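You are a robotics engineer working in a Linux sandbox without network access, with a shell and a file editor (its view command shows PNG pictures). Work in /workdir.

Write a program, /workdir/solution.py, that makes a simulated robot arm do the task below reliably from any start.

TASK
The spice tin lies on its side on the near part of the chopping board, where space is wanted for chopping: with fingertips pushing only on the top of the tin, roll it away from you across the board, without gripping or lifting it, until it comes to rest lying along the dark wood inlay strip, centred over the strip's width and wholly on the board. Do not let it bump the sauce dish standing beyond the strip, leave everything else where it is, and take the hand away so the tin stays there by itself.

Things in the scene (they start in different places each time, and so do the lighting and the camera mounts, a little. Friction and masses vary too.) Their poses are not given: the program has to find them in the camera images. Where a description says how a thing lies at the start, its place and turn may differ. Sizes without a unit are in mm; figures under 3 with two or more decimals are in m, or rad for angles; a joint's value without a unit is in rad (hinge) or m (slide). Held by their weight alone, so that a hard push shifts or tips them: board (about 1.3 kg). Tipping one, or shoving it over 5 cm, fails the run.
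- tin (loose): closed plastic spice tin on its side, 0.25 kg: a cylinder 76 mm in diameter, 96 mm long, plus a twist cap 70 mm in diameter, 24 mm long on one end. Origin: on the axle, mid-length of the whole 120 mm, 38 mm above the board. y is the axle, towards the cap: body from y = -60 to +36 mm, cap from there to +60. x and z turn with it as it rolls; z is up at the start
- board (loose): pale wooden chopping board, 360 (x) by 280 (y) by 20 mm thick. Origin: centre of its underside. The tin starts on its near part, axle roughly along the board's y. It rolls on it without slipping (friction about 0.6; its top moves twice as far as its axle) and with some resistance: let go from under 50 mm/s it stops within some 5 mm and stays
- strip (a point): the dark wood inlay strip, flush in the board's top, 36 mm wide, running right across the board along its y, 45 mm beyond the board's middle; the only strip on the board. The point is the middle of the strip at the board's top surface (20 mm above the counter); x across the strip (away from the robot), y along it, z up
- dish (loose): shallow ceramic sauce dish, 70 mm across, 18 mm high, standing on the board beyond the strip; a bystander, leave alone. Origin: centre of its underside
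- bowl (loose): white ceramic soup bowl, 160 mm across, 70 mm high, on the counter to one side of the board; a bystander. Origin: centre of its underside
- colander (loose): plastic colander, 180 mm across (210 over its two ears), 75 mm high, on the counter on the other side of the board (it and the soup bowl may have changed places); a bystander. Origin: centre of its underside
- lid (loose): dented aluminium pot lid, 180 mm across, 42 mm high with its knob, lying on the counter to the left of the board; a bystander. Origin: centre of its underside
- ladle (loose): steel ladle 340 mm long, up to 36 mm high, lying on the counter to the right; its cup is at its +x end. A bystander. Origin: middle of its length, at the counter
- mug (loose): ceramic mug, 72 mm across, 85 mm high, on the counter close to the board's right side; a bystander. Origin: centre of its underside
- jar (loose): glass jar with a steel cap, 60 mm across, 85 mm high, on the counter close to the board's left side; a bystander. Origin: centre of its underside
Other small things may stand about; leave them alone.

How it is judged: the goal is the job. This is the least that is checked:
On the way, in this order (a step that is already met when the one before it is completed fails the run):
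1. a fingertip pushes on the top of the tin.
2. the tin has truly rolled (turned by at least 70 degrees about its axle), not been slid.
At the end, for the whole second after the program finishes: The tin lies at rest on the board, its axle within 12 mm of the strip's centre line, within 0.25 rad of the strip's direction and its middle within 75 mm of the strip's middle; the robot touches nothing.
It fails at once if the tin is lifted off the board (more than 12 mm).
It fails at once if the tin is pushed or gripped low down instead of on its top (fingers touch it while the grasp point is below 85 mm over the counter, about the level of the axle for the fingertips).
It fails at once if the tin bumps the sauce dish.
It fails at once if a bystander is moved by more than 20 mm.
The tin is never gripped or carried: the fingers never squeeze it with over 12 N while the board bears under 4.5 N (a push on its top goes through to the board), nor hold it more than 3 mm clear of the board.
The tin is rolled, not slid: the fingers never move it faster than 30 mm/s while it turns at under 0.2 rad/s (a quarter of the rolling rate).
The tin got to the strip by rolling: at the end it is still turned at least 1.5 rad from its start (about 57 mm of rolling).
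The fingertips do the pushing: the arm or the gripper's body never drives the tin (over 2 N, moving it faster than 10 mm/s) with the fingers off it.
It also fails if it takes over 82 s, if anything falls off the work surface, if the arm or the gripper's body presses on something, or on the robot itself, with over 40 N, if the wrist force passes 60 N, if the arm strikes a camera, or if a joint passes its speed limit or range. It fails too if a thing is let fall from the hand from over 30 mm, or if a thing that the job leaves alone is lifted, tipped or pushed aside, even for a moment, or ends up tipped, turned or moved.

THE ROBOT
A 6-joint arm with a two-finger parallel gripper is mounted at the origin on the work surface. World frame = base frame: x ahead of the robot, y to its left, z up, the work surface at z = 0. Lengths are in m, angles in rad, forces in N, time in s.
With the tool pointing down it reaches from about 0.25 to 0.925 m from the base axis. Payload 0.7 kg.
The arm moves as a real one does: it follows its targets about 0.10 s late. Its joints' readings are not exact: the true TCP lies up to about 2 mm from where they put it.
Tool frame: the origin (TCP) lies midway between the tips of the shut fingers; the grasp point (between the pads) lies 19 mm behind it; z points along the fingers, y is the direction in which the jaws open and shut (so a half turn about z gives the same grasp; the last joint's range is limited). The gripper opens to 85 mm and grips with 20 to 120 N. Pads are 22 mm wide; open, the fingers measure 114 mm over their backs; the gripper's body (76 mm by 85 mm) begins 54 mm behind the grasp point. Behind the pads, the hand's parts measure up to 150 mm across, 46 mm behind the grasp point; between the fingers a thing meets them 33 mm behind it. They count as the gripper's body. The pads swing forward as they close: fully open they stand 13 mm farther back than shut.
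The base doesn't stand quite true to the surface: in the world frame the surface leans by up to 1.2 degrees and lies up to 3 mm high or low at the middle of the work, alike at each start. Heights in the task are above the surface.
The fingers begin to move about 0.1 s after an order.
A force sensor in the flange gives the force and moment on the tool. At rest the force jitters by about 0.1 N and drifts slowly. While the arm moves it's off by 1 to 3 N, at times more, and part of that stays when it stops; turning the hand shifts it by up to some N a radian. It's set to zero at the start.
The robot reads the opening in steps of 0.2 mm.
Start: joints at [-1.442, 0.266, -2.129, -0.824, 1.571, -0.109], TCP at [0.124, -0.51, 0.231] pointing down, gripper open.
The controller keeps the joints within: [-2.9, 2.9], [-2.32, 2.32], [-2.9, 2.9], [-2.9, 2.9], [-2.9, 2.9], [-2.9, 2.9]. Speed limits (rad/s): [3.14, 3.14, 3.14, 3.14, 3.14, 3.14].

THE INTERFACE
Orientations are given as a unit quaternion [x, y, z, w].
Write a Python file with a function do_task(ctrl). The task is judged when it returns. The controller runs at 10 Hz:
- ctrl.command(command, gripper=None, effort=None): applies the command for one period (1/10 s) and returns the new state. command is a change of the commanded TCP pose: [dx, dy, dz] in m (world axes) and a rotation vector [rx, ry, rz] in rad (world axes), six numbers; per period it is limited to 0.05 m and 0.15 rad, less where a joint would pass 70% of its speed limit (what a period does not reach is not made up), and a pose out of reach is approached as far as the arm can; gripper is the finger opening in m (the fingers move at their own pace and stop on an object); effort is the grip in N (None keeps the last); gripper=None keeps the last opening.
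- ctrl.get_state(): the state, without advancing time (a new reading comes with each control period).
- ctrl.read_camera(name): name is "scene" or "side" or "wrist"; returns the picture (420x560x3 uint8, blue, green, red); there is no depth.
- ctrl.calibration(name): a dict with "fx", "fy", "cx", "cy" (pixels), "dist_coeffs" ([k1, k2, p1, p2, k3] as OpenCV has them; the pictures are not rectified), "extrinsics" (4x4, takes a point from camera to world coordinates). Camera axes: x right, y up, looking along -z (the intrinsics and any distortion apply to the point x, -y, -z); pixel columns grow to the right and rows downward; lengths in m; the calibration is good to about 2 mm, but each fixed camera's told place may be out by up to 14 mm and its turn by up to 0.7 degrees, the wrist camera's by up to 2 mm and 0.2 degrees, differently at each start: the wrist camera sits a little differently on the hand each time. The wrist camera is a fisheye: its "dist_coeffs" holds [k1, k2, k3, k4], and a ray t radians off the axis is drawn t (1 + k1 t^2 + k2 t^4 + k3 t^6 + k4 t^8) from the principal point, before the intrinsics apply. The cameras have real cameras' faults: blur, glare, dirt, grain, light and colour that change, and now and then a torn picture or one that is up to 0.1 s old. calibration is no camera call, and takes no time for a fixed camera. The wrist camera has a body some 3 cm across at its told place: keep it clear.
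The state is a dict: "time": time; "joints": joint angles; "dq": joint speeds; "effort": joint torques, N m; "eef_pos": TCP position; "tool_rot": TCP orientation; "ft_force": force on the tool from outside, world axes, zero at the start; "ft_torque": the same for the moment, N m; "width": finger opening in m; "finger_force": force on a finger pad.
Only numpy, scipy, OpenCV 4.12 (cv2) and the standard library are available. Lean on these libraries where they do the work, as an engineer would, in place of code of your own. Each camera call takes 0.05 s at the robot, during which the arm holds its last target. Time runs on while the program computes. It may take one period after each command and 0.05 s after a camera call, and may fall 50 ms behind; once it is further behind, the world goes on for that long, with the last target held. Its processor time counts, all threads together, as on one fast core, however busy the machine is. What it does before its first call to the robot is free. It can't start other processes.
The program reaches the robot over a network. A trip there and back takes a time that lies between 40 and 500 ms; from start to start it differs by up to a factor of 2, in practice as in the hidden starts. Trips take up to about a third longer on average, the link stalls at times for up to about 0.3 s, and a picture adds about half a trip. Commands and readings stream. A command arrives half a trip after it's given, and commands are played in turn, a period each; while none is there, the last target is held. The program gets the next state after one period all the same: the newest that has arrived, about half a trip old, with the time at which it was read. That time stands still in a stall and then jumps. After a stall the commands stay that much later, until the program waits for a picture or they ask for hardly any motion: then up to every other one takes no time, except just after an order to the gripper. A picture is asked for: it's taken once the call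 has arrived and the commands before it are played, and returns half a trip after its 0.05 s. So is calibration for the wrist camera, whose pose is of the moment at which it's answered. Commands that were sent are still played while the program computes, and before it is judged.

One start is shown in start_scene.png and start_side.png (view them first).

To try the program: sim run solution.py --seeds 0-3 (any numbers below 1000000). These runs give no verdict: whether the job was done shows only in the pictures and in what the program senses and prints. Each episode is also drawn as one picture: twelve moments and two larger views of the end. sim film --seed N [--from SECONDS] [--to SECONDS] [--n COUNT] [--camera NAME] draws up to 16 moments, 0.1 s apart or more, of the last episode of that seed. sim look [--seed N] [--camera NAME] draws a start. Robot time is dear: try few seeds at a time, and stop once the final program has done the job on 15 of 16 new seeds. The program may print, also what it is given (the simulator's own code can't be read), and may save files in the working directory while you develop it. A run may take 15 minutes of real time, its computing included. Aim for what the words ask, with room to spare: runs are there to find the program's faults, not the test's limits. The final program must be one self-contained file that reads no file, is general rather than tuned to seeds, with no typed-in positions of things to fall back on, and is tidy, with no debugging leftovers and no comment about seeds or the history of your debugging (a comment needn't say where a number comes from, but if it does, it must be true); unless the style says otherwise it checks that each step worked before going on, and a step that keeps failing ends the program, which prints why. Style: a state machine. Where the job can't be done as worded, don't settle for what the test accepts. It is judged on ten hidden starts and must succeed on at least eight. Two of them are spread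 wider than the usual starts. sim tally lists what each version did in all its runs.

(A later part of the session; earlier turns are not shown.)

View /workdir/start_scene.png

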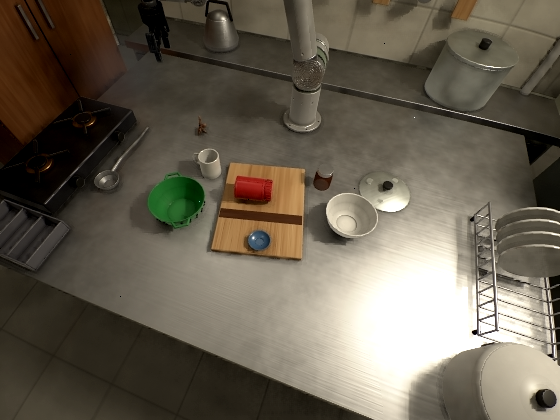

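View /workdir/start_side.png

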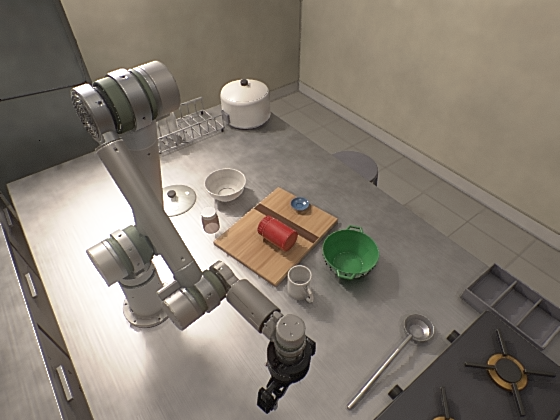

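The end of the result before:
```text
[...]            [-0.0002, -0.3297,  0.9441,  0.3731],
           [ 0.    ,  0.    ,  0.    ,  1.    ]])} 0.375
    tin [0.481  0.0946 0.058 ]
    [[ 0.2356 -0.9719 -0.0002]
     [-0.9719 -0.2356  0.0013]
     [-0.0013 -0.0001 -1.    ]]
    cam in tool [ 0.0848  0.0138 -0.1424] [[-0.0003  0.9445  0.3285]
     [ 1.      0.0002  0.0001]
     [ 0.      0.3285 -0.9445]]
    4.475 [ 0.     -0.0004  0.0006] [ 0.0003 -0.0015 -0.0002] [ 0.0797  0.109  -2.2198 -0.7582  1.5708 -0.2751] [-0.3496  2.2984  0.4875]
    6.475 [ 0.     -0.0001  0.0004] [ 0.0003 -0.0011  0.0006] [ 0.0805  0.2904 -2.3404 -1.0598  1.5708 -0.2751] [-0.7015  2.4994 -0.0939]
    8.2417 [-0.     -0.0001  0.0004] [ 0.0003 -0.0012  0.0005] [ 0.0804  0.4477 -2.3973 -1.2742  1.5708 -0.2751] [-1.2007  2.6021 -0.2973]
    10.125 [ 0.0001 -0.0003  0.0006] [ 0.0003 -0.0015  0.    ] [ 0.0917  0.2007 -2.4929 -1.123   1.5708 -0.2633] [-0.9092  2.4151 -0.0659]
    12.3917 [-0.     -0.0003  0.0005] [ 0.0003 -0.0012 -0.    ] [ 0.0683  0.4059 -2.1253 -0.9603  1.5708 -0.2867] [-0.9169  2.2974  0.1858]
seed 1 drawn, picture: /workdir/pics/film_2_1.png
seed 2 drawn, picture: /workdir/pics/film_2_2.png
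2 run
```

```bash
cd /workdir; python3 -c "
import cv2,numpy as np,pickle
for i in (0,1):
  r=pickle.load(open(f'data/p{i}.pkl','rb'))
  ims=[x[1] for x in r[3:]]+[r[2][1]]
  cv2.imwrite(f'm{i}.png',np.vstack([np.hstack(ims[k:k+3]) for k in (0,3,6)]))"
```

View /workdir/m0.png

View /workdir/m1.png

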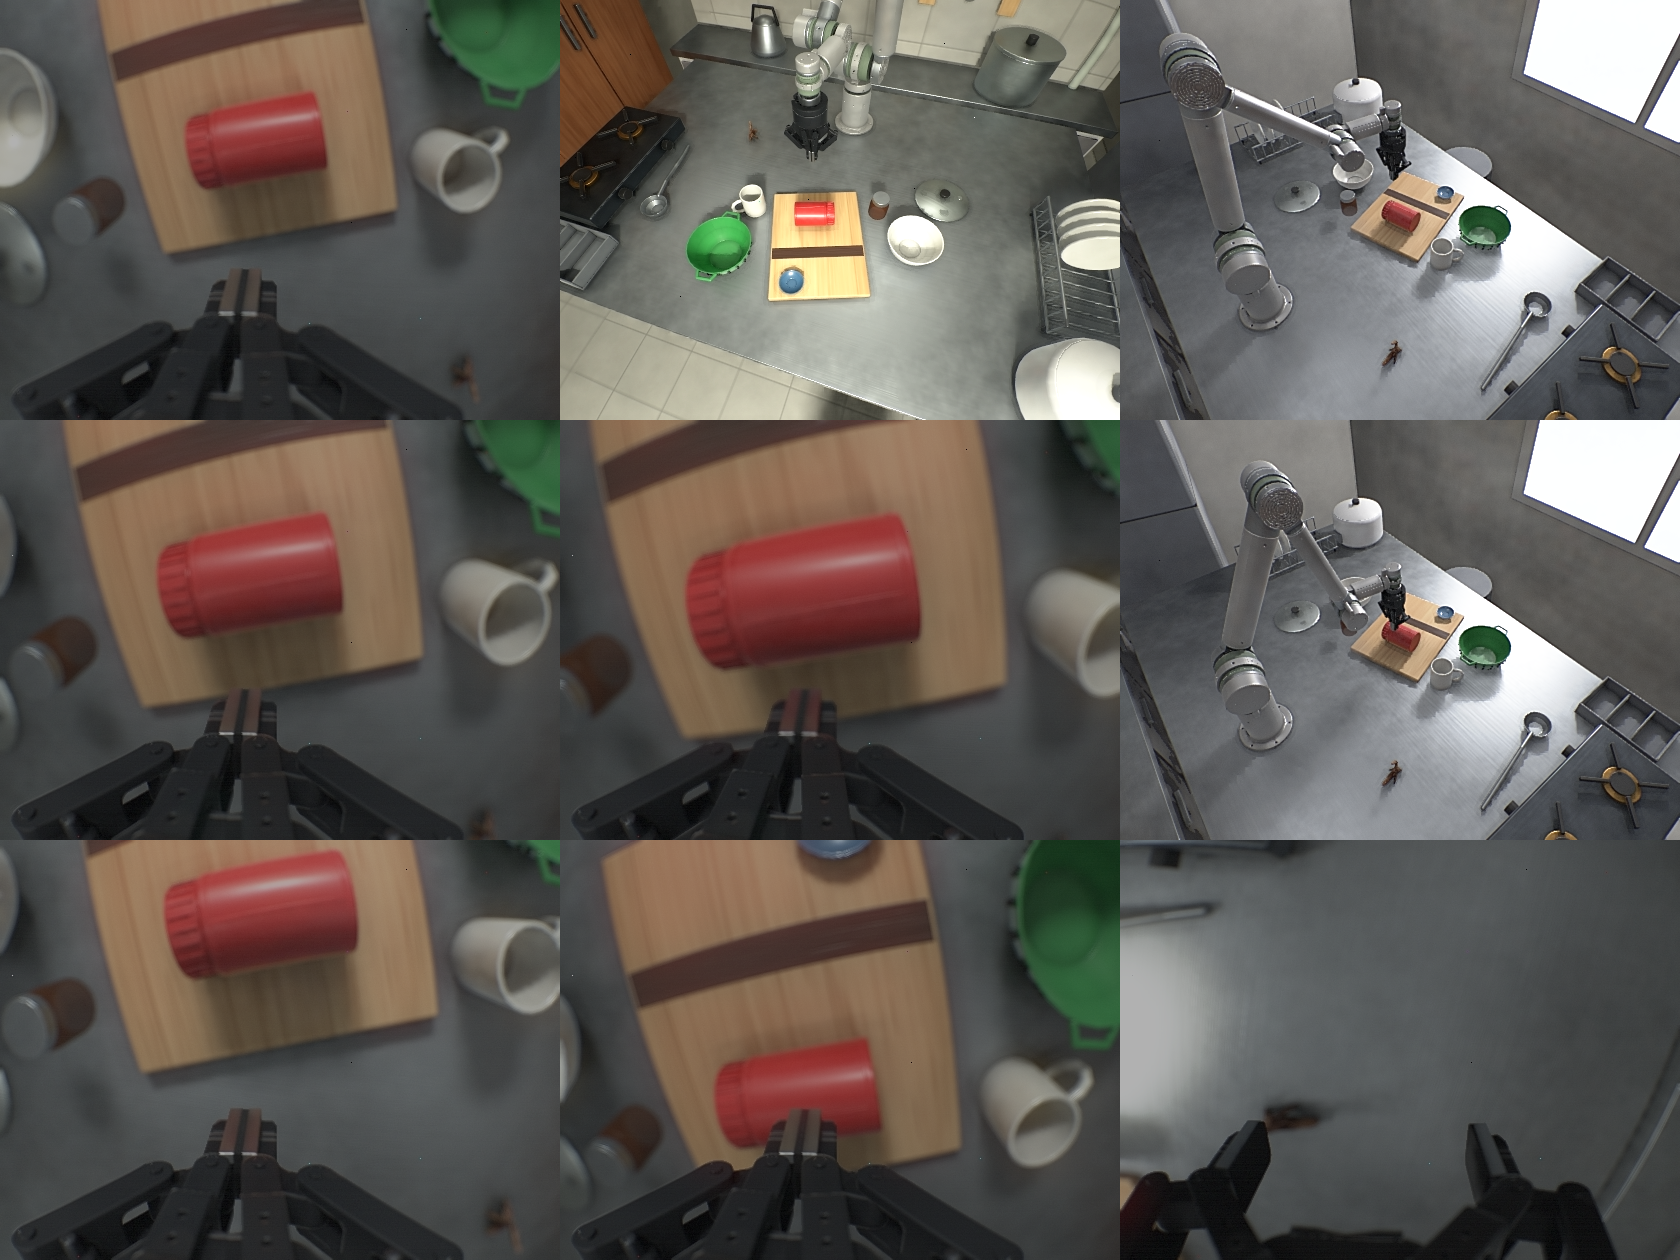

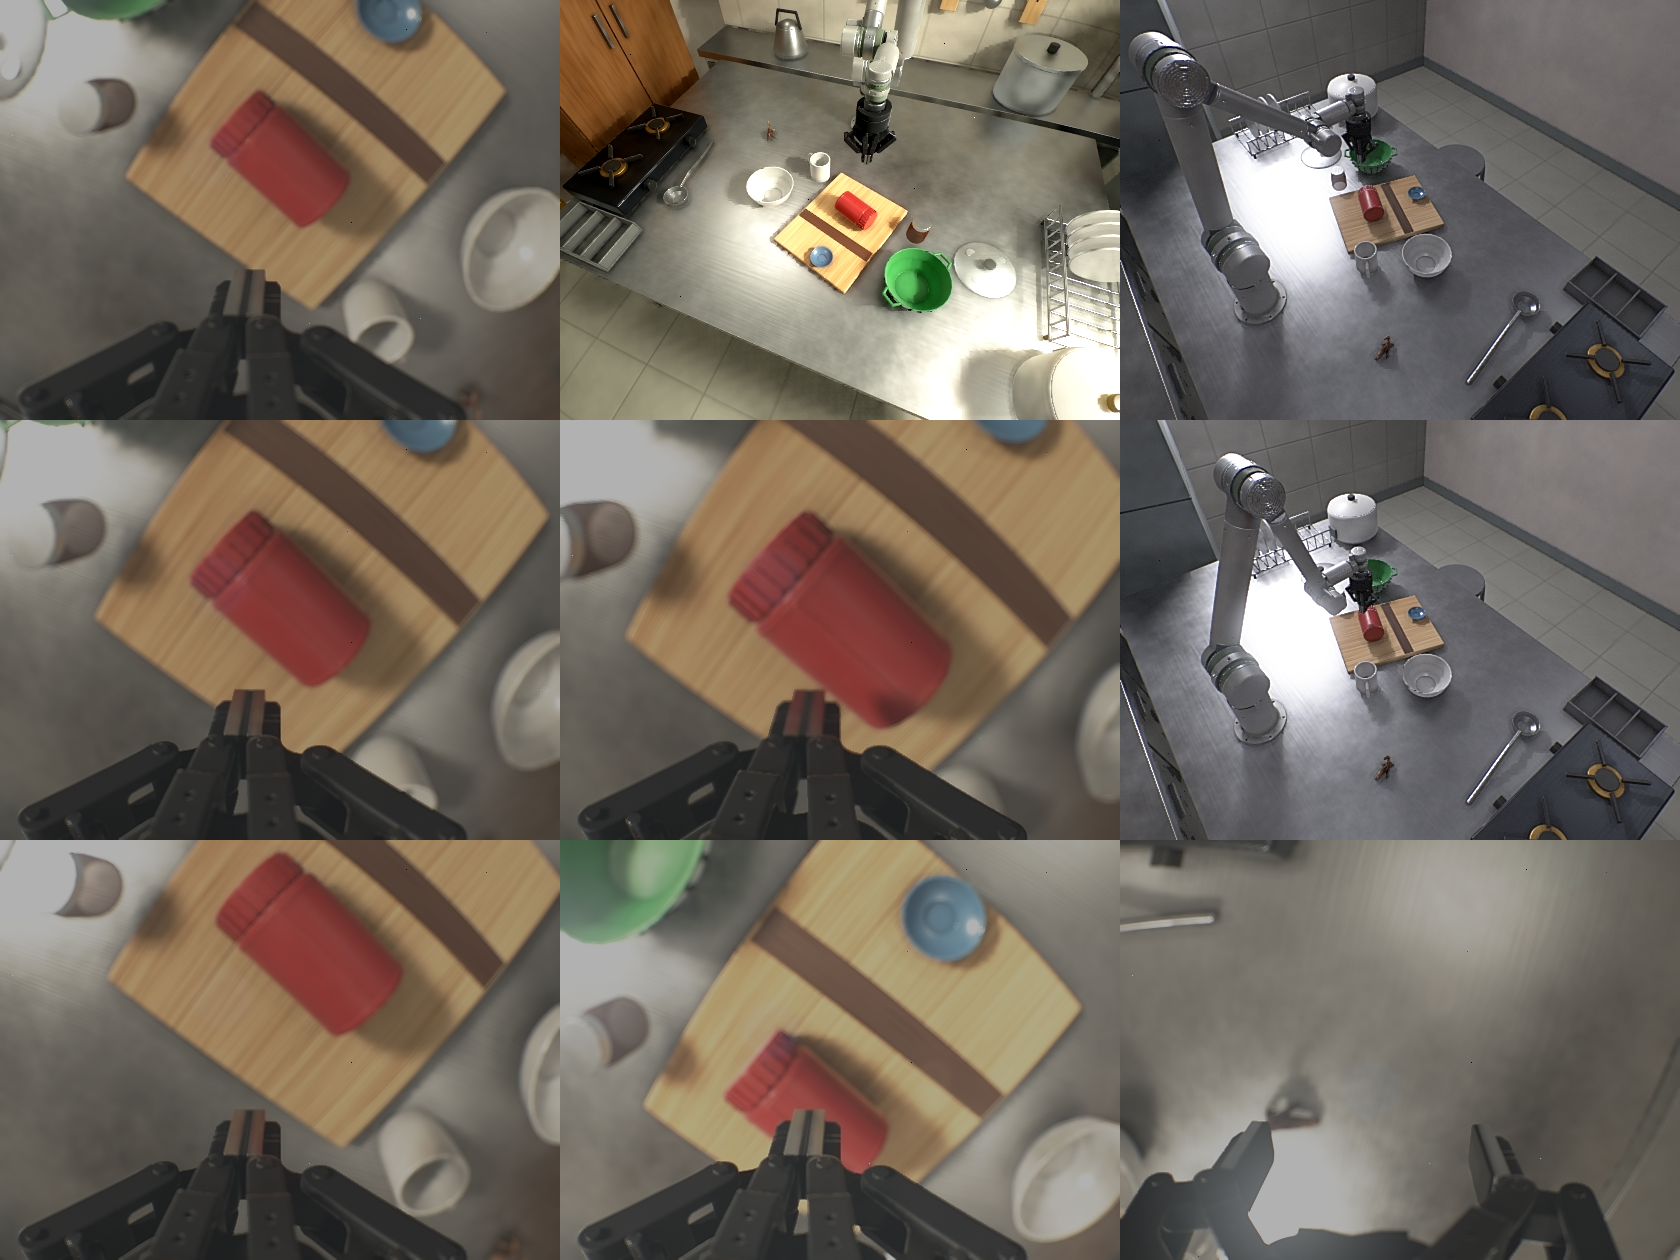

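```bash
cd /workdir; cat > vision.py <<'E'
import enum
from dataclasses import dataclass

import cv2
import numpy as np
from scipy import ndimage
from scipy.optimize import least_squares
from scipy.spatial.transform import Rotation

cv2.setNumThreads(1)

# Sizes of the things (m).
RADIUS = 0.038
BODY_SPAN = (-0.060, 0.036)
CAP_RADIUS = 0.035
CAP_SPAN = (0.036, 0.060)
BOARD_TOP = 0.020
BOARD_WIDTH = 0.280
STRIP_WIDTH = 0.036
AXLE_HEIGHT = BOARD_TOP + RADIUS


class StepFailed(Exception):
    """A step did not give the result it should; the message says why."""


def heading(angle):
    return np.array([np.cos(angle), np.sin(angle)])


def left_of(angle):
    return np.array([-np.sin(angle), np.cos(angle)])


def wrap(angle):
    return (angle + np.pi) % (2 * np.pi) - np.pi


# ---------------------------------------------------------------- seeing

class View:
    """A picture together with the calibration it was taken with."""

    FLIP = np.diag([1.0, -1.0, -1.0])

    def __init__(self, image, calibration):
        self.image = cv2.medianBlur(image, 3).astype(np.float32)
        c = calibration
        self.matrix = np.array([[c["fx"], 0, c["cx"]], [0, c["fy"], c["cy"]], [0, 0, 1.0]])
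        self.distortion = np.asarray(c["dist_coeffs"], float)
        self.lens = cv2.fisheye if len(self.distortion) == 4 else cv2
        pose = np.asarray(c["extrinsics"], float)
        self.axes = pose[:3, :3] @ self.FLIP
        self.origin = pose[:3, 3]

    def to_plane(self, pixels, height):
        """Where the rays of some pixels meet a level plane."""
        pixels = np.asarray(pixels, float).reshape(-1, 1, 2)
        flat = self.lens.undistortPoints(pixels, self.matrix, self.distortion).reshape(-1, 2)
        rays = np.c_[flat, np.ones(len(flat))] @ self.axes.T
        return self.origin[:2] + rays[:, :2] * ((height - self.origin[2]) / rays[:, 2:])

    def sample(self, picture, grid, height):
        """A picture's values on a grid of level points; NaN outside the picture."""
        points = np.c_[grid.reshape(-1, 2), np.full(grid.size // 2, height)]
        local = ((points - self.origin) @ self.axes).reshape(-1, 1, 3)
        pixels = self.lens.projectPoints(local, np.zeros(3), np.zeros(3), self.matrix, self.distortion)[0]
        pixels = pixels.reshape(grid.shape).astype(np.float32)
        return cv2.remap(picture, pixels, None, cv2.INTER_LINEAR,
                         borderMode=cv2.BORDER_CONSTANT, borderValue=(np.nan,) * 4)

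    def redness(self):
        """High on red plastic; near zero on wood, steel and shadows."""
        blue, green, red = cv2.split(cv2.GaussianBlur(self.image, (0, 0), 1.0))
        return (red - green - np.abs(green - blue)) / (red + green + 20.0)


@dataclass
class Tin:
    centre: np.ndarray      # middle of the axle, seen from above
    cap_angle: float        # direction in which the cap points
    height: float           # of the axle
    misfit: float           # distance of the seen outline from the model's

    def roll_angle(self, towards):
        """The one of the two rolling directions that is nearer to an angle."""
        return towards + wrap(2 * (self.cap_angle + np.pi / 2 - towards)) / 2

    def body_middle(self):
        return self.centre + np.mean(BODY_SPAN) * heading(self.cap_angle)


@dataclass
class Strip:
    middle: np.ndarray
    angle: float            # direction across the strip, away from the robot


def outline_distance(points, eye, plane, centre, cap_angle, height):
    """Signed distance of points on a level plane from the tin's outline as an eye sees it there."""
    turn = np.linspace(0, 2 * np.pi, 48, endpoint=False)
    ring = np.outer(np.cos(turn), np.r_[left_of(cap_angle), 0]) + np.outer(np.sin(turn), [0, 0, 1])
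    axle = np.r_[heading(cap_angle), 0]
    distances = []
    for radius, span in ((RADIUS, BODY_SPAN), (CAP_RADIUS, CAP_SPAN)):
        rays = np.vstack([np.r_[centre, height] + end * axle + radius * ring for end in span]) - eye
        cast = eye[:2] + rays[:, :2] * ((plane - eye[2]) / rays[:, 2:])
        hull = cast[cv2.convexHull((cast * 1000).astype(np.float32), returnPoints=False).ravel()]
        sides = np.roll(hull, -1, axis=0) - hull
        normals = np.c_[sides[:, 1], -sides[:, 0]] / np.linalg.norm(sides, axis=1, keepdims=True)
        distances.append((points @ normals.T - np.sum(hull * normals, axis=1)).max(axis=1))
    return np.minimum(*distances)


def fit_tin(view, outline, height):
    """Fit the tin's shape to an outline given in pixels, trying the cap at either end."""
    points = view.to_plane(outline[::max(1, len(outline) // 150)], height)
    middle = points.mean(axis=0)
    long_axis = np.linalg.svd(points - middle, full_matrices=False)[2][0]
    angle = np.arctan2(long_axis[1], long_axis[0])

    def residuals(p):
        return 1000 * (outline_distance(points, view.origin, height, p[:2], p[2], height) - p[3])

    fits = [least_squares(residuals, np.r_[middle, start, 0.0], loss="soft_l1", f_scale=0.7,
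                          x_scale=[1e-3, 1e-3, 0.02, 1e-3], ftol=1e-4, max_nfev=25)
            for start in (angle, angle + np.pi)]
    best = min(fits, key=lambda fit: fit.cost)
    misfit = np.mean(np.abs(best.fun)) / 1000 + abs(best.x[3]) / 4
    return Tin(best.x[:2], wrap(best.x[2]), height, misfit)


def find_tin(view, tolerance, near=None, height=AXLE_HEIGHT):
    """The red patch within the arm's reach whose outline best fits the tin."""
    redness = view.redness()
    found = []
    for level in (0.15, 0.08, 0.25):
        mask = cv2.morphologyEx((redness > level).astype(np.uint8), cv2.MORPH_OPEN, np.ones((5, 5), np.uint8))
        for contour in cv2.findContours(mask, cv2.RETR_EXTERNAL, cv2.CHAIN_APPROX_NONE)[0]:
            if len(contour) < 40:
                continue
            patch = view.to_plane(contour, height)
            area = cv2.contourArea(patch.astype(np.float32))
            place = patch.mean(axis=0)
            if not (0.005 < area < 0.018 and 0.25 < np.linalg.norm(place) < 0.9 and place[0] > 0):
                continue
            if near is not None and np.linalg.norm(place - near) > 0.07:
                continue
            found.append(fit_tin(view, contour.reshape(-1, 2), height))
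        best = min(found, key=lambda tin: tin.misfit, default=None)
        if best is not None and best.misfit < tolerance:
            return best
    raise StepFailed("no red patch has the tin's shape")
E
cat > t1.py <<'E'
import pickle,sys,time,glob
from vision import *
np.set_printoptions(precision=4,suppress=True)
out=[]
for f in sorted(glob.glob('data/p*.pkl')):
  r=pickle.load(open(f,'rb'))
  for n,im,c,st in r:
    v=View(im,c);t=time.time()
    try: print(n,st['eef_pos'],find_tin(v,0.004),time.time()-t)
    except StepFailed as e: print(n,e)
  out.append(np.hstack([np.clip(View(r[k][1],r[k][2]).redness()*400+80,0,255).astype(np.uint8) for k in (0,1,6)]))
cv2.imwrite('m.png',np.vstack(out))
E
python3 t1.py
```

View /workdir/m.png

```text
scene no red patch has the tin's shape
side [ 0.1236 -0.5099  0.2308] Tin(centre=array([ 0.5193, -0.0146]), cap_angle=np.float64(1.898103015363076), height=0.057999999999999996, misfit=np.float64(0.0025612418236587355)) 0.0955965518951416
wrist no red patch has the tin's shape
wrist [ 0.4883 -0.0137  0.2606] Tin(centre=array([ 0.5218, -0.0012]), cap_angle=np.float64(1.8869918366070362), height=0.057999999999999996, misfit=np.float64(0.0005715071997353373)) 0.04278254508972168
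scene no red patch has the tin's shape
side [ 0.4883 -0.0137  0.2606] Tin(centre=array([ 0.5196, -0.0146]), cap_angle=np.float64(1.8988229056095296), height=0.057999999999999996, misfit=np.float64(0.0025455472517732633)) 0.05424332618713379
wrist [ 0.4883 -0.0134  0.1804] Tin(centre=array([ 0.522 , -0.0015]), cap_angle=np.float64(1.886979911683044), height=0.057999999999999996, misfit=np.float64(0.0005552062352839932)) 0.04289531707763672
wrist [ 0.4883 -0.0134  0.1255] Tin(centre=array([ 0.5222, -0.0019]), cap_angle=np.float64(1.8879209393189695), height=0.057999999999999996, misfit=np.float64(0.0004901031522306808)) 0.03696560859680176
side no red patch has the tin's shape
wrist [ 0.4283 -0.0136  0.1806] Tin(centre=array([ 0.523 , -0.0014]), cap_angle=np.float64(1.8900356675030698), height=0.057999999999999996, misfit=np.float64(0.0006597648656154608)) 0.05713605880737305
wrist no red patch has the tin's shape
scene [ 0.1236 -0.5099  0.2308] Tin(centre=array([0.4824, 0.0979]), cap_angle=np.float64(-1.9808001241198685), height=0.057999999999999996, misfit=np.float64(0.0021939225765578076)) 0.04537558555603027
side [ 0.1236 -0.5099  0.2308] Tin(centre=array([0.502 , 0.1033]), cap_angle=np.float64(1.1629283204912628), height=0.057999999999999996, misfit=np.float64(0.0014680120226275408)) 0.08000349998474121
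wrist no red patch has the tin's shape
wrist [0.4611 0.0942 0.2606] Tin(centre=array([0.4818, 0.0882]), cap_angle=np.float64(1.163309522967948), height=0.057999999999999996, misfit=np.float64(0.001133454594305446)) 0.04954361915588379
scene [0.4611 0.0942 0.2606] Tin(centre=array([0.4824, 0.098 ]), cap_angle=np.float64(-1.9747932785113154), height=0.057999999999999996, misfit=np.float64(0.002201538037557141)) 0.0608067512512207
side [0.4611 0.0942 0.2605] Tin(centre=array([0.5024, 0.1041]), cap_angle=np.float64(1.160312847680002), height=0.057999999999999996, misfit=np.float64(0.001615406075122363)) 0.0907585620880127
wrist [0.461  0.0945 0.1804] Tin(centre=array([0.482 , 0.0881]), cap_angle=np.float64(1.163432594012681), height=0.057999999999999996, misfit=np.float64(0.0010604028370692167)) 0.07542276382446289
wrist [0.461  0.0945 0.1255] Tin(centre=array([0.4821, 0.0884]), cap_angle=np.float64(1.1545289898140885), height=0.057999999999999996, misfit=np.float64(0.002393304351357855)) 0.07820487022399902
side [0.461  0.0945 0.1255] Tin(centre=array([0.5022, 0.1032]), cap_angle=np.float64(1.1550596498530403), height=0.057999999999999996, misfit=np.float64(0.0028171914941670724)) 0.12325334548950195
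wrist [0.401  0.0943 0.1806] Tin(centre=array([0.4824, 0.0876]), cap_angle=np.float64(1.1659891810359326), height=0.057999999999999996, misfit=np.float64(0.0009303122873014224)) 0.07041430473327637
wrist no red patch has the tin's shape
```

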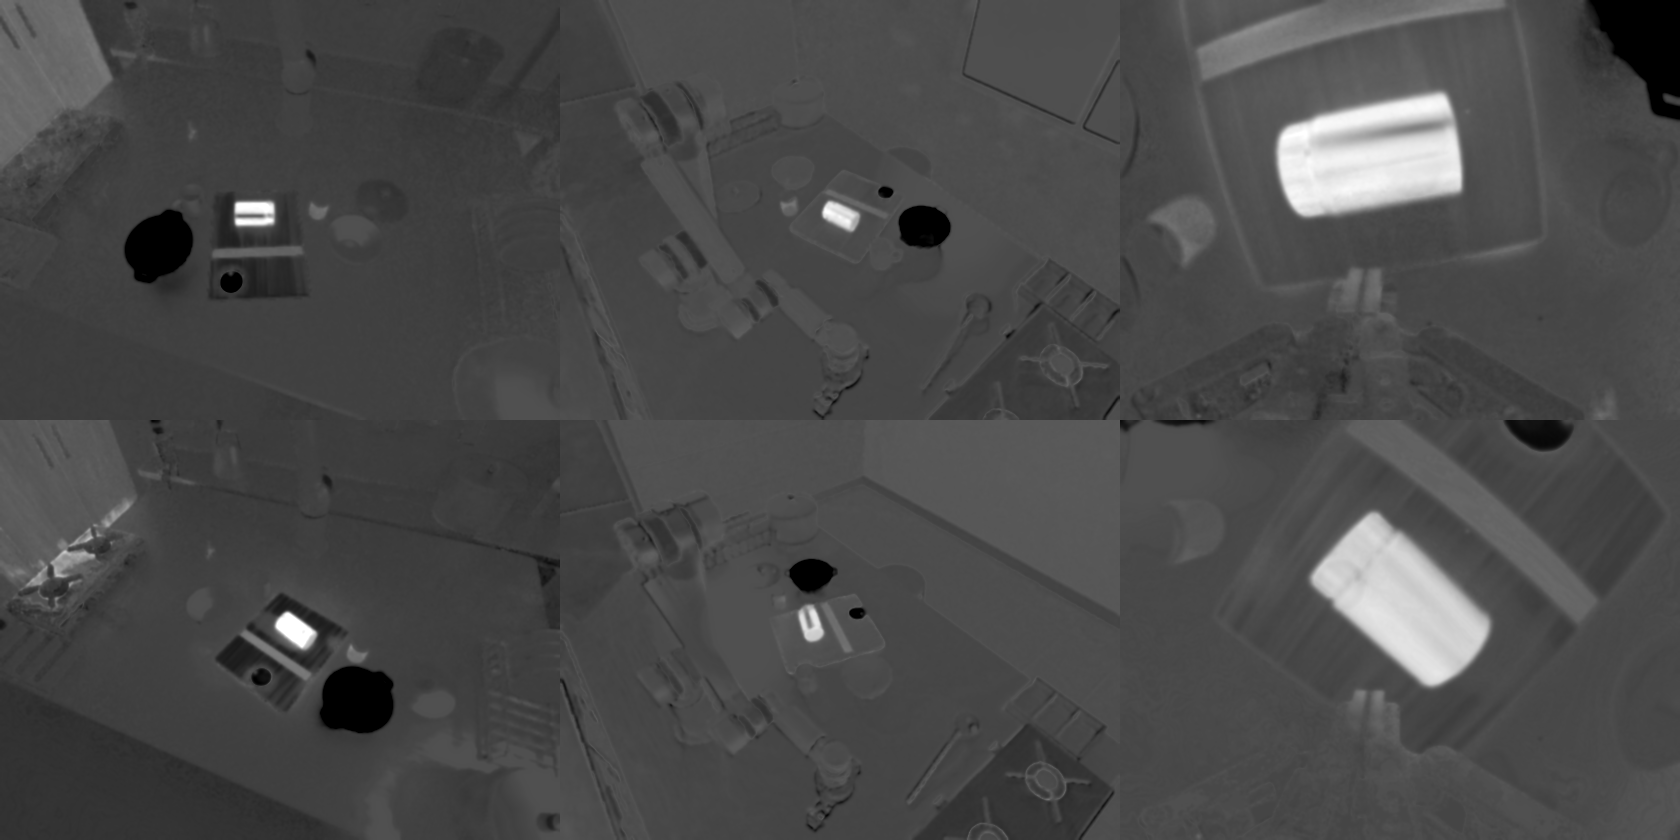

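```bash
cd /workdir; python3 - <<'E'
s=open('vision.py').read()
a=s.index('    def redness(self)'); b=s.index('@dataclass\nclass Tin')
s=s[:a].rstrip()+'\n\n\n'+s[b:]
s=s.replace('''        self.image = cv2.medianBlur(image, 3).astype(np.float32)
        c = calibration
''','''        smooth = cv2.GaussianBlur(cv2.medianBlur(image, 3).astype(np.float32), (0, 0), 1.0)
        blue, green, red = cv2.split(smooth)
        self.brightness = (red + green) / 2
        self.red = red - green - np.abs(green - blue)       # near zero on wood, steel and shadows
        self.redness = self.red / (red + green + 20.0)
        self.yellowness = (green - blue) / (green + blue + 20.0)
        c = calibration
''')
s=s[:s.index('def fit_tin')]+'''def steepest_fall(profiles):
    """For each row, the sub-sample index at which it falls fastest, and how fast."""
    fall = np.nan_to_num(-np.gradient(profiles, axis=1))
    peak = fall.max(axis=1)
    index = np.arange(fall.shape[1])
    weight = np.clip(fall - 0.6 * peak[:, None], 0, None) * (np.abs(index - fall.argmax(axis=1)[:, None]) <= 6)
    return weight @ index / (weight.sum(axis=1) + 1e-9), peak


def snap_outline(view, hull):
    """Pixels on the edge of the red, looked for to either side of a patch's convex hull."""
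    closed = np.vstack([hull, hull[:1]]).astype(float)
    arc = np.r_[0, np.cumsum(np.linalg.norm(np.diff(closed, axis=0), axis=1))]
    stations = np.linspace(0, arc[-1], 140, endpoint=False)
    pixels = np.c_[np.interp(stations, arc, closed[:, 0]), np.interp(stations, arc, closed[:, 1])]
    along = np.roll(pixels, -2, axis=0) - np.roll(pixels, 2, axis=0)
    outward = np.c_[along[:, 1], -along[:, 0]] / np.linalg.norm(along, axis=1, keepdims=True)
    reach = max(3.0, arc[-1] / 60)
    offsets = np.arange(-reach, reach, 0.5)
    probes = pixels[:, None] + offsets[:, None] * outward[:, None]
    profiles = ndimage.map_coordinates(view.red, [probes[..., 1], probes[..., 0]], order=1, cval=np.nan)
    index, strength = steepest_fall(profiles)
    edge = pixels + (0.5 * index - reach)[:, None] * outward
    return edge[(strength > 0.3 * np.median(strength)) & np.isfinite(profiles).all(axis=1)]


def fit_tin(view, outline, height):
    """Fit the tin's shape to an outline given in pixels, trying the cap at either end."""
    points = view.to_plane(outline, height)
    middle = points.mean(axis=0)
    long_axis = np.linalg.svd(points - middle, full_matrices=False)[2][0]
    angle = np.arctan2(long_axis[1], long_axis[0])

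    def residuals(p):
        return 1000 * (outline_distance(points, view.origin, height, p[:2], p[2], height) - p[3])

    fits = [least_squares(residuals, np.r_[middle, start, 0.0], loss="soft_l1", f_scale=0.5,
                          x_scale=[1e-3, 1e-3, 0.02, 1e-3], ftol=1e-4, max_nfev=25)
            for start in (angle, angle + np.pi)]
    best = min(fits, key=lambda fit: fit.cost)
    misfit = np.mean(np.abs(best.fun)) / 1000 + abs(best.x[3]) / 4
    return Tin(best.x[:2], wrap(best.x[2]), height, misfit)


def find_tin(view, tolerance, near=None, height=AXLE_HEIGHT):
    """The red patch within the arm's reach whose outline best fits the tin."""
    found = []
    for level in (0.22, 0.14, 0.30, 0.08):
        mask = (view.redness > level).astype(np.uint8)
        mask = cv2.morphologyEx(mask, cv2.MORPH_OPEN, np.ones((3, 3), np.uint8))
        mask = cv2.morphologyEx(mask, cv2.MORPH_CLOSE, np.ones((7, 7), np.uint8))
        for contour in cv2.findContours(mask, cv2.RETR_EXTERNAL, cv2.CHAIN_APPROX_NONE)[0]:
            if len(contour) < 40:
                continue
            hull = cv2.convexHull(contour).reshape(-1, 2)
            patch = view.to_plane(hull, height)
            area = cv2.contourArea(patch.astype(np.float32))
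            place = (patch.min(axis=0) + patch.max(axis=0)) / 2
            if not (0.005 < area < 0.018 and 0.25 < np.linalg.norm(place) < 0.9 and place[0] > 0):
                continue
            if near is not None and np.linalg.norm(place - near) > 0.07:
                continue
            outline = snap_outline(view, hull)
            if len(outline) > 100:
                found.append(fit_tin(view, outline, height))
        best = min(found, key=lambda tin: tin.misfit, default=None)
        if best is not None and best.misfit < tolerance:
            return best
    raise StepFailed("no red patch has the tin's shape")


def level_grid(origin, angle, across, along):
    """Level points: columns step in the direction of an angle, rows to the left of it."""
    return origin + across[None, :, None] * heading(angle) + along[:, None, None] * left_of(angle)


def locate_strip(view, tin, height):
    """Rough place of the strip: a dark band of its width between pale wood, beyond the tin."""
    ahead = tin.roll_angle(np.arctan2(tin.centre[1], tin.centre[0]))
    step = 0.003
    across, along = np.arange(-0.04, 0.27, step), np.arange(-0.09, 0.091, 0.01)
    shade = np.log(view.brightness + 5)
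    shade[view.redness > 0.25] = np.nan
    inner, outer = round(0.012 / step), round(0.024 / step)
    best = (0.0, None)
    for angle in ahead + np.arange(-0.45, 0.46, 0.05):
        rows = view.sample(shade, level_grid(tin.centre, angle, across, along), height)
        shifted = {k: np.roll(rows, k, axis=1) for k in (-outer, -inner, inner, outer)}
        band = np.maximum.reduce([shifted[-inner], rows, shifted[inner]])
        contrast = np.clip(np.nan_to_num(np.minimum(shifted[-outer], shifted[outer]) - band), -0.2, 0.7)
        score = contrast.mean(axis=0)[outer:-outer]
        if score.max() > best[0]:
            best = (score.max(), Strip(tin.centre + across[outer + score.argmax()] * heading(angle), angle))
    if best[0] < 0.12:
        raise StepFailed("no dark strip is seen beyond the tin")
    return best[1]


def fit_strip(view, rough, height):
    """The strip's centre line from its two edges, and its middle from where they end."""
    step = 0.001
    across, along = np.arange(-0.034, 0.0341, step), np.arange(-0.24, 0.241, 0.003)
    half = len(across) // 2
    strip = rough
    for _ in range(2):
        grid = level_grid(strip.middle, strip.angle, across, along)
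        rows = view.sample(view.brightness, grid, height)
        near = -step * steepest_fall(-rows[:, half::-1])[0]
        far = step * steepest_fall(-rows[:, half:])[0]
        dark = np.median(rows[:, half - 8:half + 9], axis=1)
        pale = np.minimum(rows[:, :6].mean(axis=1), rows[:, -6:].mean(axis=1))
        good = (pale > 1.25 * dark) & (np.abs(far - near - STRIP_WIDTH) < 0.005)
        if good.sum() < 20:
            raise StepFailed("the strip's edges are not clear")
        y, x = along[good], (near + far)[good] / 2
        line = least_squares(lambda p: p[0] + p[1] * y - x, [0, 0], loss="cauchy", f_scale=0.001)
        y = y[np.abs(line.fun) < 0.002]
        if len(y) < 20 or not 0.15 < np.ptp(y) < BOARD_WIDTH + 0.02:
            raise StepFailed("the dark band seen is not the strip's length")
        middle = (y.min() + y.max()) / 2
        strip = Strip(strip.middle + (line.x[0] + line.x[1] * middle) * heading(strip.angle)
                      + middle * left_of(strip.angle), strip.angle - np.arctan(line.x[1]), np.ptp(y))
    return strip
'''
s=s.replace("away from the robot\n","away from the robot\n    length: float = 0.0     # as much of it as was seen\n")
open('vision.py','w').write(s)
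E
cat > t1.py <<'E'
import pickle,sys,time,glob
from vision import *
np.set_printoptions(precision=4,suppress=True)
out=[]
for f in sorted(glob.glob('data/p*.pkl')):
  r=pickle.load(open(f,'rb'))
  for n,im,c,st in r:
    v=View(im,c);t=time.time()
    try:
      T=find_tin(v,0.004);print(n,st['eef_pos'],T.centre,'%.3f %.2f'%(T.cap_angle,T.misfit*1e3),end=' | ')
      S=fit_strip(v,locate_strip(v,T,.02),.02); print(S.middle,'%.3f %.3f dist %.1f rel %.3f t %.2f'%(S.angle,S.length,1e3*(S.middle-T.centre)@heading(S.angle),T.roll_angle(S.angle)-S.angle,time.time()-t))
    except StepFailed as e: print(n,e)
E
python3 t1.py
```

```text
scene [ 0.1236 -0.5099  0.2308] [ 0.5308 -0.0056] 1.882 1.16 | [0.6347 0.0353] 0.336 0.276 dist 111.6 rel -0.025 t 0.12
side [ 0.1236 -0.5099  0.2308] [ 0.5203 -0.0144] 1.900 1.77 | [0.6237 0.0252] 0.354 0.270 dist 110.7 rel -0.025 t 0.08
wrist no red patch has the tin's shape
wrist [ 0.4883 -0.0137  0.2606] [ 0.5211 -0.0014] 1.887 0.64 | wrist the dark band seen is not the strip's length
scene [ 0.4883 -0.0137  0.2606] [ 0.531  -0.0055] 1.880 1.21 | [0.6351 0.0341] 0.336 0.273 dist 111.4 rel -0.027 t 0.08
side [ 0.4883 -0.0137  0.2606] [ 0.5204 -0.0142] 1.904 1.52 | [0.6233 0.0263] 0.354 0.267 dist 110.6 rel -0.020 t 0.07
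wrist [ 0.4883 -0.0134  0.1804] [ 0.5212 -0.0018] 1.888 0.50 | wrist the dark band seen is not the strip's length
wrist [ 0.4883 -0.0134  0.1255] [ 0.5213 -0.0021] 1.888 0.45 | wrist the strip's edges are not clear
side [ 0.4883 -0.0134  0.1255] [ 0.5197 -0.0144] 1.924 2.39 | [ 0.6408 -0.0208] 0.352 0.171 dist 111.4 rel 0.001 t 0.08
wrist [ 0.4283 -0.0136  0.1806] [ 0.5224 -0.0016] 1.891 0.64 | wrist no dark strip is seen beyond the tin
wrist [ 0.5682 -0.0136  0.1805] [ 0.5197 -0.0022] 1.885 0.69 | [0.6264 0.0404] 0.340 0.276 dist 114.8 rel -0.026 t 0.07
scene [ 0.1236 -0.5099  0.2308] [0.481  0.1009] 1.156 1.53 | [0.5637 0.0551] -0.313 0.270 dist 92.9 rel -0.101 t 0.07
side [ 0.1236 -0.5099  0.2308] [0.5021 0.1038] 1.171 1.32 | [0.5875 0.0585] -0.309 0.270 dist 95.2 rel -0.090 t 0.08
wrist no red patch has the tin's shape
wrist [0.4611 0.0942 0.2606] [0.4818 0.0882] 1.164 0.94 | [0.5625 0.0312] -0.311 0.252 dist 94.2 rel -0.096 t 0.08
scene [0.4611 0.0942 0.2606] [0.4808 0.1007] 1.161 1.50 | [0.5642 0.0567] -0.313 0.270 dist 92.9 rel -0.097 t 0.08
side [0.4611 0.0942 0.2605] [0.5018 0.1033] 1.173 1.43 | [0.5865 0.0553] -0.309 0.264 dist 95.3 rel -0.088 t 0.09
wrist [0.461  0.0945 0.1804] [0.4821 0.0882] 1.164 0.86 | [0.5578 0.0154] -0.311 0.219 dist 94.3 rel -0.096 t 0.07
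wrist [0.461  0.0945 0.1255] [0.4824 0.0881] 1.166 0.74 | [0.5551 0.0055] -0.310 0.201 dist 94.4 rel -0.094 t 0.13
side [0.461  0.0945 0.1255] [0.5019 0.1034] 1.165 3.33 | [0.5872 0.0576] -0.310 0.270 dist 95.3 rel -0.096 t 0.13
wrist [0.401  0.0943 0.1806] [0.4825 0.0878] 1.169 0.69 | wrist the dark band seen is not the strip's length
wrist [0.541  0.0943 0.1805] [0.4817 0.0857] -1.952 1.97 | [0.5652 0.0411] -0.314 0.276 dist 93.1 rel -0.067 t 0.07
```

```bash
cd /workdir; cat vision.py > probe2.py; cat >> probe2.py <<'E'

import pickle,os
R=Rotation
np.set_printoptions(precision=2,suppress=True,linewidth=150)
def do_task(ctrl):
    rec=[]
    s=ctrl.get_state()
    def shot(n):
        im=ctrl.read_camera(n); c=ctrl.calibration(n); st=ctrl.get_state()
        rec.append((n,im,c,st)); return View(im,c)
    shot('scene'); tin=find_tin(shot('side'),0.004)
    P=np.array(s['eef_pos']); Q=R.from_quat(s['tool_rot'])
    def ori(a): return R.from_euler('z',a)*R.from_euler('x',np.pi)
    def step(p,q,g=None):
        nonlocal P,Q
        st=ctrl.command(np.r_[np.array(p)-P,(q*Q.inv()).as_rotvec()],gripper=g); P=np.array(p);Q=q; return st
    def go(p1,Q1,T,g=None,w=4,log=None):
        n=int(T*10); P0,Q0=P,Q; dr=(Q1*Q.inv()).as_rotvec()
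        for k in range(1,n+1+w):
            b=0.5-0.5*np.cos(np.pi*min(1,k/n)); st=step(P0+b*(np.array(p1)-P0),R.from_rotvec(b*dr)*Q0,g)
            if log: log(st)
    a=tin.roll_angle(0)
    go([*tin.centre,0.22],ori(a),3,0.0)
    v=shot('wrist'); tin=find_tin(v,.003); S=fit_strip(v,locate_strip(v,tin,.02),.02)
    def rep(): print('TIN dist %.1f lat %.1f rel %.3f fit %.2f'%(1e3*(S.middle-tin.centre)@heading(S.angle),1e3*(tin.centre-S.middle)@left_of(S.angle),tin.roll_angle(S.angle)-S.angle,tin.misfit*1e3))
    rep()
    for g,dyaw,x0,x1 in ((0,0,-.009,.027),(0,0,-.009,.027),(0.06,0.08,-.009,.027)):
        a=tin.roll_angle(0); m=tin.body_middle()
        go([*(m+x0*heading(a)),0.108],ori(a),1.0,g,w=6)
        f0=np.mean([step(P,Q)['ft_force'] for _ in range(3)],axis=0)
        def log(st):
            f=st['ft_force']-f0; e=st['eef_pos']
            print('%.2f cmd %.1f %.2f act %.1f %.2f F %.1f %.1f %.1f ff %.1f w %.1f'%(st['time'],(P[:2]-m)@heading(a)*1e3,P[2]*1e3,(e[:2]-m)@heading(a)*1e3,e[2]*1e3,f[:2]@heading(a),f[:2]@left_of(a),f[2],st['finger_force'],st['width']*1e3))
        for k in range(100):
            st=step(P-[0,0,0.0004],Q)
            if (st['ft_force']-f0)[2]>0.6: log(st)
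            if (st['ft_force']-f0)[2]>3: break
        for k in range(6): log(step(P,Q))
        print('roll')
        go([*(m+x1*heading(a)),P[2]],ori(a-np.sign(a-S.angle)*dyaw),2.0,log=log)
        print('lift')
        go(P+[0,0,0.004],Q,0.8,w=0,log=log)
        go([*(m-0.005*heading(a)),0.14],Q,1.0)
        tin=find_tin(shot('wrist'),.003); rep()
    pickle.dump(rec,open(f'data/p{len(os.listdir("data"))}.pkl','wb'))
E
sim run probe2.py --seeds 2
```

```text
seed 2: ran (37.1 s, 0.29 s of it while the program computed)
  peaks (forces smoothed over 0.04 s; joint_speed as a share of its limit): {'wrist_N': 18.26, 'joint_speed': 0.32}
  printed:
    TIN dist 93.7 lat 17.6 rel -0.096 fit 0.66
    8.76 cmd -9.0 96.40 act -8.6 97.66 F 0.7 -1.4 1.2 ff 1.2 w 0.0
    8.86 cmd -9.0 96.00 act -8.3 97.58 F 0.7 -2.3 4.4 ff 2.4 w 0.0
    8.96 cmd -9.0 96.00 act -8.0 97.51 F 0.5 -2.8 6.4 ff 3.7 w 0.0
    9.06 cmd -9.0 96.00 act -7.9 97.50 F 0.6 -3.2 7.0 ff 3.8 w 0.0
    9.16 cmd -9.0 96.00 act -7.9 97.51 F 0.8 -3.2 6.6 ff 3.8 w 0.0
    9.26 cmd -9.0 96.00 act -7.9 97.50 F 0.6 -3.0 6.7 ff 3.8 w 0.0
    9.36 cmd -9.0 96.00 act -7.9 97.51 F 0.8 -3.3 6.7 ff 3.8 w 0.0
    9.46 cmd -9.0 96.00 act -7.9 97.52 F 0.5 -3.0 7.1 ff 3.8 w 0.0
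    roll
    9.56 cmd -8.8 96.00 act -7.9 97.51 F 0.6 -3.3 6.8 ff 3.8 w 0.0
    9.66 cmd -8.1 96.00 act -7.8 97.52 F 0.7 -3.2 6.9 ff 3.8 w 0.0
    9.76 cmd -7.0 96.00 act -7.7 97.52 F 0.3 -1.2 6.6 ff 3.7 w -0.0
    9.86 cmd -5.6 96.00 act -7.6 97.43 F 0.1 1.5 10.3 ff 5.7 w -0.0
    9.96 cmd -3.7 96.00 act -6.8 97.52 F -0.0 1.0 8.0 ff 4.6 w -0.0
    10.06 cmd -1.6 96.00 act -5.0 97.60 F -0.1 1.2 9.8 ff 5.1 w -0.0
    10.16 cmd 0.8 96.00 act -2.9 97.69 F -0.1 1.1 9.3 ff 5.2 w -0.0
    10.26 cmd 3.4 96.00 act -0.5 97.77 F 0.1 0.2 9.7 ff 5.4 w -0.0
    10.36 cmd 6.2 96.00 act 2.1 97.84 F 0.5 0.5 10.1 ff 5.5 w -0.0
    10.46 cmd 9.0 96.00 act 4.9 97.89 F 0.0 0.8 10.3 ff 5.5 w -0.0
    10.56 cmd 11.8 96.00 act 7.7 97.93 F 0.1 0.6 10.6 ff 5.6 w -0.0
    10.66 cmd 14.6 96.00 act 10.6 97.97 F 0.7 2.1 10.5 ff 5.7 w -0.0
    10.76 cmd 17.2 96.00 act 13.4 98.00 F 0.4 0.9 10.5 ff 5.8 w -0.0
    10.86 cmd 19.6 96.00 act 16.1 98.04 F -0.3 0.6 11.5 ff 5.9 w -0.0
    10.96 cmd 21.7 96.00 act 18.6 98.07 F 1.0 0.5 11.2 ff 6.0 w -0.0
    11.06 cmd 23.6 96.00 act 20.9 98.11 F 0.3 0.8 11.2 ff 6.1 w -0.0
    11.16 cmd 25.0 96.00 act 22.9 98.13 F 0.2 1.6 11.7 ff 6.1 w -0.0
    11.26 cmd 26.1 96.00 act 24.5 98.15 F 0.2 1.2 11.9 ff 6.1 w -0.0
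    11.36 cmd 26.8 96.00 act 25.7 98.17 F 0.1 0.4 11.6 ff 6.1 w -0.0
    11.46 cmd 27.0 96.00 act 26.6 98.17 F -0.3 0.7 11.8 ff 6.1 w -0.0
    11.56 cmd 27.0 96.00 act 27.0 98.17 F 0.1 0.6 11.4 ff 6.1 w -0.0
    11.66 cmd 27.0 96.00 act 27.1 98.17 F -0.1 0.7 11.5 ff 6.1 w -0.0
    11.76 cmd 27.0 96.00 act 27.0 98.16 F 0.1 0.8 11.3 ff 6.1 w -0.0
    11.86 cmd 27.0 96.00 act 27.1 98.17 F 0.2 0.6 11.4 ff 6.1 w -0.0
    lift
    11.96 cmd 27.0 96.15 act 27.1 98.17 F 0.1 0.6 11.4 ff 6.1 w -0.0
    12.06 cmd 27.0 96.59 act 27.0 98.15 F 0.2 0.5 11.6 ff 6.4 w -0.0
    12.16 cmd 27.0 97.23 act 27.1 98.12 F 0.1 0.5 12.9 ff 7.0 w -0.0
    12.26 cmd 27.0 98.00 act 27.2 98.09 F 0.3 -0.2 15.1 ff 8.0 w -0.0
    12.36 cmd 27.0 98.77 act 27.3 98.07 F 0.4 -0.3 17.5 ff 9.2 w -0.0
    12.46 cmd 27.0 99.41 act 27.1 98.10 F 1.0 0.7 15.2 ff 8.0 w -0.0
    12.56 cmd 27.0 99.85 act 26.6 98.14 F 0.5 2.8 11.8 ff 6.3 w -0.0
    12.66 cmd 27.0 100.00 act 26.1 98.16 F 0.6 3.3 10.0 ff 5.3 w -0.0
    TIN dist 77.4 lat 15.5 rel -0.097 fit 0.70
    18.98 cmd -9.0 96.80 act -8.7 97.97 F -0.2 -0.1 1.0 ff 0.8 w 0.0
    19.08 cmd -9.0 96.40 act -8.5 97.88 F 0.0 -2.1 3.4 ff 2.0 w 0.0
    19.18 cmd -9.0 96.40 act -8.1 97.82 F -0.2 -2.3 5.5 ff 3.3 w 0.0
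    19.28 cmd -9.0 96.40 act -7.9 97.82 F -0.3 -1.5 5.8 ff 3.2 w 0.0
    19.38 cmd -9.0 96.40 act -7.9 97.82 F 0.2 -1.6 5.6 ff 3.2 w 0.0
    19.48 cmd -9.0 96.40 act -7.9 97.83 F -0.2 -1.5 5.7 ff 3.2 w 0.0
    19.58 cmd -9.0 96.40 act -7.9 97.83 F -0.2 -1.4 5.8 ff 3.2 w 0.0
    19.68 cmd -9.0 96.40 act -7.9 97.83 F -0.1 -1.6 5.8 ff 3.2 w 0.0
    roll
    19.78 cmd -8.8 96.40 act -7.9 97.82 F -0.2 -1.6 5.7 ff 3.2 w 0.0
    19.88 cmd -8.1 96.40 act -7.9 97.83 F -0.1 -1.6 5.9 ff 3.2 w 0.0
    19.98 cmd -7.0 96.40 act -7.8 97.83 F -0.0 -0.4 5.4 ff 3.1 w -0.0
    20.08 cmd -5.6 96.40 act -7.7 97.71 F -0.4 1.2 9.7 ff 5.4 w -0.0
    20.18 cmd -3.7 96.40 act -6.9 97.82 F -0.8 1.2 7.7 ff 4.4 w -0.0
    20.28 cmd -1.6 96.40 act -5.1 97.91 F -0.1 0.4 8.2 ff 4.8 w -0.0
    20.38 cmd 0.8 96.40 act -2.9 97.99 F 0.1 0.6 8.5 ff 4.9 w -0.0
    20.48 cmd 3.4 96.40 act -0.5 98.06 F 0.4 1.3 9.3 ff 5.0 w -0.0
    20.58 cmd 6.2 96.40 act 2.1 98.12 F 0.3 0.8 8.6 ff 5.1 w -0.0
    20.68 cmd 9.0 96.40 act 4.8 98.17 F 0.5 1.2 9.2 ff 5.2 w -0.0
    20.78 cmd 11.8 96.40 act 7.7 98.21 F 0.3 0.9 9.2 ff 5.2 w -0.0
    20.88 cmd 14.6 96.40 act 10.5 98.24 F 0.3 0.6 9.9 ff 5.3 w -0.0
    20.98 cmd 17.2 96.40 act 13.3 98.28 F 0.7 1.2 9.7 ff 5.4 w -0.0
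    21.08 cmd 19.6 96.40 act 16.0 98.32 F 0.7 1.7 9.9 ff 5.5 w -0.0
    21.18 cmd 21.7 96.40 act 18.5 98.36 F -0.5 0.5 10.5 ff 5.6 w -0.0
    21.28 cmd 23.6 96.40 act 20.8 98.38 F -0.1 1.3 10.2 ff 5.6 w -0.0
    21.38 cmd 25.0 96.40 act 22.8 98.41 F 0.7 1.2 10.0 ff 5.7 w -0.0
    21.48 cmd 26.1 96.40 act 24.4 98.41 F 0.4 0.8 10.9 ff 5.7 w -0.0
    21.58 cmd 26.8 96.40 act 25.6 98.43 F 0.2 0.7 10.4 ff 5.7 w -0.0
    21.68 cmd 27.0 96.40 act 26.5 98.43 F 0.5 0.8 11.2 ff 5.6 w -0.0
    21.78 cmd 27.0 96.40 act 26.9 98.44 F 0.5 0.8 10.8 ff 5.6 w -0.0
    21.88 cmd 27.0 96.40 act 27.0 98.44 F 0.8 0.5 10.9 ff 5.6 w -0.0
    21.98 cmd 27.0 96.40 act 26.9 98.44 F 0.8 0.7 10.6 ff 5.6 w -0.0
    22.08 cmd 27.0 96.40 act 26.9 98.43 F 0.8 0.9 10.6 ff 5.6 w -0.0
    lift
    22.18 cmd 27.0 96.55 act 27.0 98.44 F 0.5 0.7 10.7 ff 5.6 w -0.0
    22.28 cmd 27.0 96.99 act 27.0 98.43 F 0.7 0.8 11.4 ff 5.9 w -0.0
    22.38 cmd 27.0 97.63 act 27.0 98.41 F 1.3 0.6 12.6 ff 6.5 w -0.0
    22.48 cmd 27.0 98.40 act 27.1 98.38 F 0.9 -0.4 13.8 ff 7.4 w -0.0
    22.58 cmd 27.0 99.17 act 27.1 98.34 F 1.0 -1.1 15.9 ff 8.4 w -0.0
    22.68 cmd 27.0 99.81 act 27.0 98.36 F 0.7 0.0 14.8 ff 7.7 w -0.0
    22.78 cmd 27.0 100.25 act 26.5 98.40 F 0.2 1.6 12.0 ff 6.2 w -0.0
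    22.88 cmd 27.0 100.40 act 26.1 98.42 F 0.9 2.9 9.7 ff 5.2 w -0.0
    TIN dist 61.1 lat 13.7 rel -0.093 fit 0.46
    28.84 cmd -9.0 98.00 act -8.9 99.05 F 0.7 0.3 0.8 ff 0.0 w 60.1
    29.44 cmd -9.0 95.60 act -8.9 96.65 F -0.6 -0.1 0.8 ff 0.0 w 60.1
    30.24 cmd -9.0 92.40 act -8.8 93.47 F -0.4 0.3 0.8 ff 0.4 w 60.1
    30.34 cmd -9.0 92.00 act -8.5 93.34 F -0.7 -0.2 3.0 ff 1.3 w 60.1
    30.44 cmd -9.0 92.00 act -8.3 93.22 F -0.8 -1.1 5.0 ff 2.5 w 60.1
    30.54 cmd -9.0 92.00 act -8.2 93.19 F -1.0 -1.4 5.4 ff 2.9 w 60.1
    30.64 cmd -9.0 92.00 act -8.2 93.19 F -0.8 -1.4 5.6 ff 2.8 w 60.1
    30.74 cmd -9.0 92.00 act -8.2 93.19 F -0.9 -1.5 5.4 ff 2.8 w 60.1
    30.84 cmd -9.0 92.00 act -8.2 93.19 F -0.9 -1.2 5.5 ff 2.8 w 60.1
    30.94 cmd -9.0 92.00 act -8.2 93.19 F -0.8 -1.4 5.7 ff 2.8 w 60.1
    roll
    31.04 cmd -8.8 92.00 act -8.2 93.20 F -1.2 -1.5 5.5 ff 2.8 w 60.1
    31.14 cmd -8.1 92.00 act -8.1 93.20 F -1.1 0.1 5.1 ff 2.7 w 60.1
    31.24 cmd -7.0 92.00 act -8.0 93.22 F -0.9 0.8 5.3 ff 2.7 w 60.1
    31.34 cmd -5.6 92.00 act -7.9 93.03 F -0.7 2.1 9.3 ff 4.8 w 60.1
    31.44 cmd -3.7 92.00 act -7.0 93.14 F -0.3 2.7 8.0 ff 4.1 w 60.1
    31.54 cmd -1.6 92.00 act -5.2 93.25 F -1.6 2.0 7.7 ff 4.5 w 60.1
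    31.64 cmd 0.8 92.00 act -3.0 93.35 F -0.9 2.3 9.4 ff 4.6 w 60.1
    31.74 cmd 3.4 92.00 act -0.6 93.45 F -0.2 2.2 9.4 ff 4.8 w 60.1
    31.84 cmd 6.2 92.00 act 2.0 93.52 F -1.0 2.4 8.8 ff 4.9 w 60.1
    31.94 cmd 9.0 92.00 act 4.8 93.58 F -1.6 1.5 9.9 ff 5.0 w 60.1
    32.04 cmd 11.8 92.00 act 7.6 93.62 F -1.2 1.7 9.9 ff 5.1 w 60.1
    32.14 cmd 14.6 92.00 act 10.5 93.65 F -0.5 2.2 10.0 ff 5.2 w 60.1
    32.24 cmd 17.2 92.00 act 13.3 93.69 F -1.1 1.9 10.4 ff 5.3 w 60.1
    32.34 cmd 19.6 92.00 act 16.0 93.72 F -0.4 2.5 10.8 ff 5.3 w 60.1
    32.44 cmd 21.7 92.00 act 18.5 93.76 F -2.0 1.9 10.6 ff 5.4 w 60.1
    32.54 cmd 23.6 92.00 act 20.8 93.78 F -1.6 1.8 10.9 ff 5.4 w 60.1
    32.64 cmd 25.0 92.00 act 22.7 93.79 F -1.1 2.2 10.0 ff 5.4 w 60.1
    32.74 cmd 26.1 92.00 act 24.3 93.78 F -1.0 1.8 10.6 ff 5.3 w 60.1
    32.84 cmd 26.8 92.00 act 25.6 93.77 F -1.4 2.7 10.2 ff 5.3 w 60.1
    32.94 cmd 27.0 92.00 act 26.4 93.75 F -0.4 1.9 10.2 ff 5.3 w 60.1
    33.04 cmd 27.0 92.00 act 26.8 93.75 F -0.7 2.3 10.6 ff 5.2 w 60.1
    33.14 cmd 27.0 92.00 act 26.9 93.75 F -0.5 2.0 10.2 ff 5.2 w 60.1
    33.24 cmd 27.0 92.00 act 26.9 93.75 F -0.9 2.1 10.5 ff 5.2 w 60.1
    33.34 cmd 27.0 92.00 act 26.9 93.75 F -1.0 1.8 10.4 ff 5.2 w 60.1
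    lift
    33.44 cmd 27.0 92.15 act 26.9 93.75 F -0.6 1.8 10.4 ff 5.2 w 60.1
    33.54 cmd 27.0 92.59 act 26.9 93.73 F -0.9 2.1 10.7 ff 5.4 w 60.1
    33.64 cmd 27.0 93.23 act 26.8 93.68 F -0.7 2.2 12.4 ff 6.1 w 60.1
    33.74 cmd 27.0 94.00 act 26.9 93.64 F -0.8 1.2 13.6 ff 6.6 w 60.1
    33.84 cmd 27.0 94.77 act 26.9 93.58 F -0.6 1.1 14.9 ff 7.4 w 60.1
    33.94 cmd 27.0 95.41 act 26.9 93.56 F 0.3 0.9 14.3 ff 7.3 w 60.1
    34.04 cmd 27.0 95.85 act 26.5 93.63 F 0.2 2.7 11.5 ff 6.0 w 60.1
    34.14 cmd 27.0 96.00 act 26.1 93.70 F 0.0 3.4 9.8 ff 5.1 w 60.1
    TIN dist 43.5 lat 11.3 rel -0.092 fit 0.47
seed 2 drawn, picture: /workdir/pics/film_3_2.png
1 run
```

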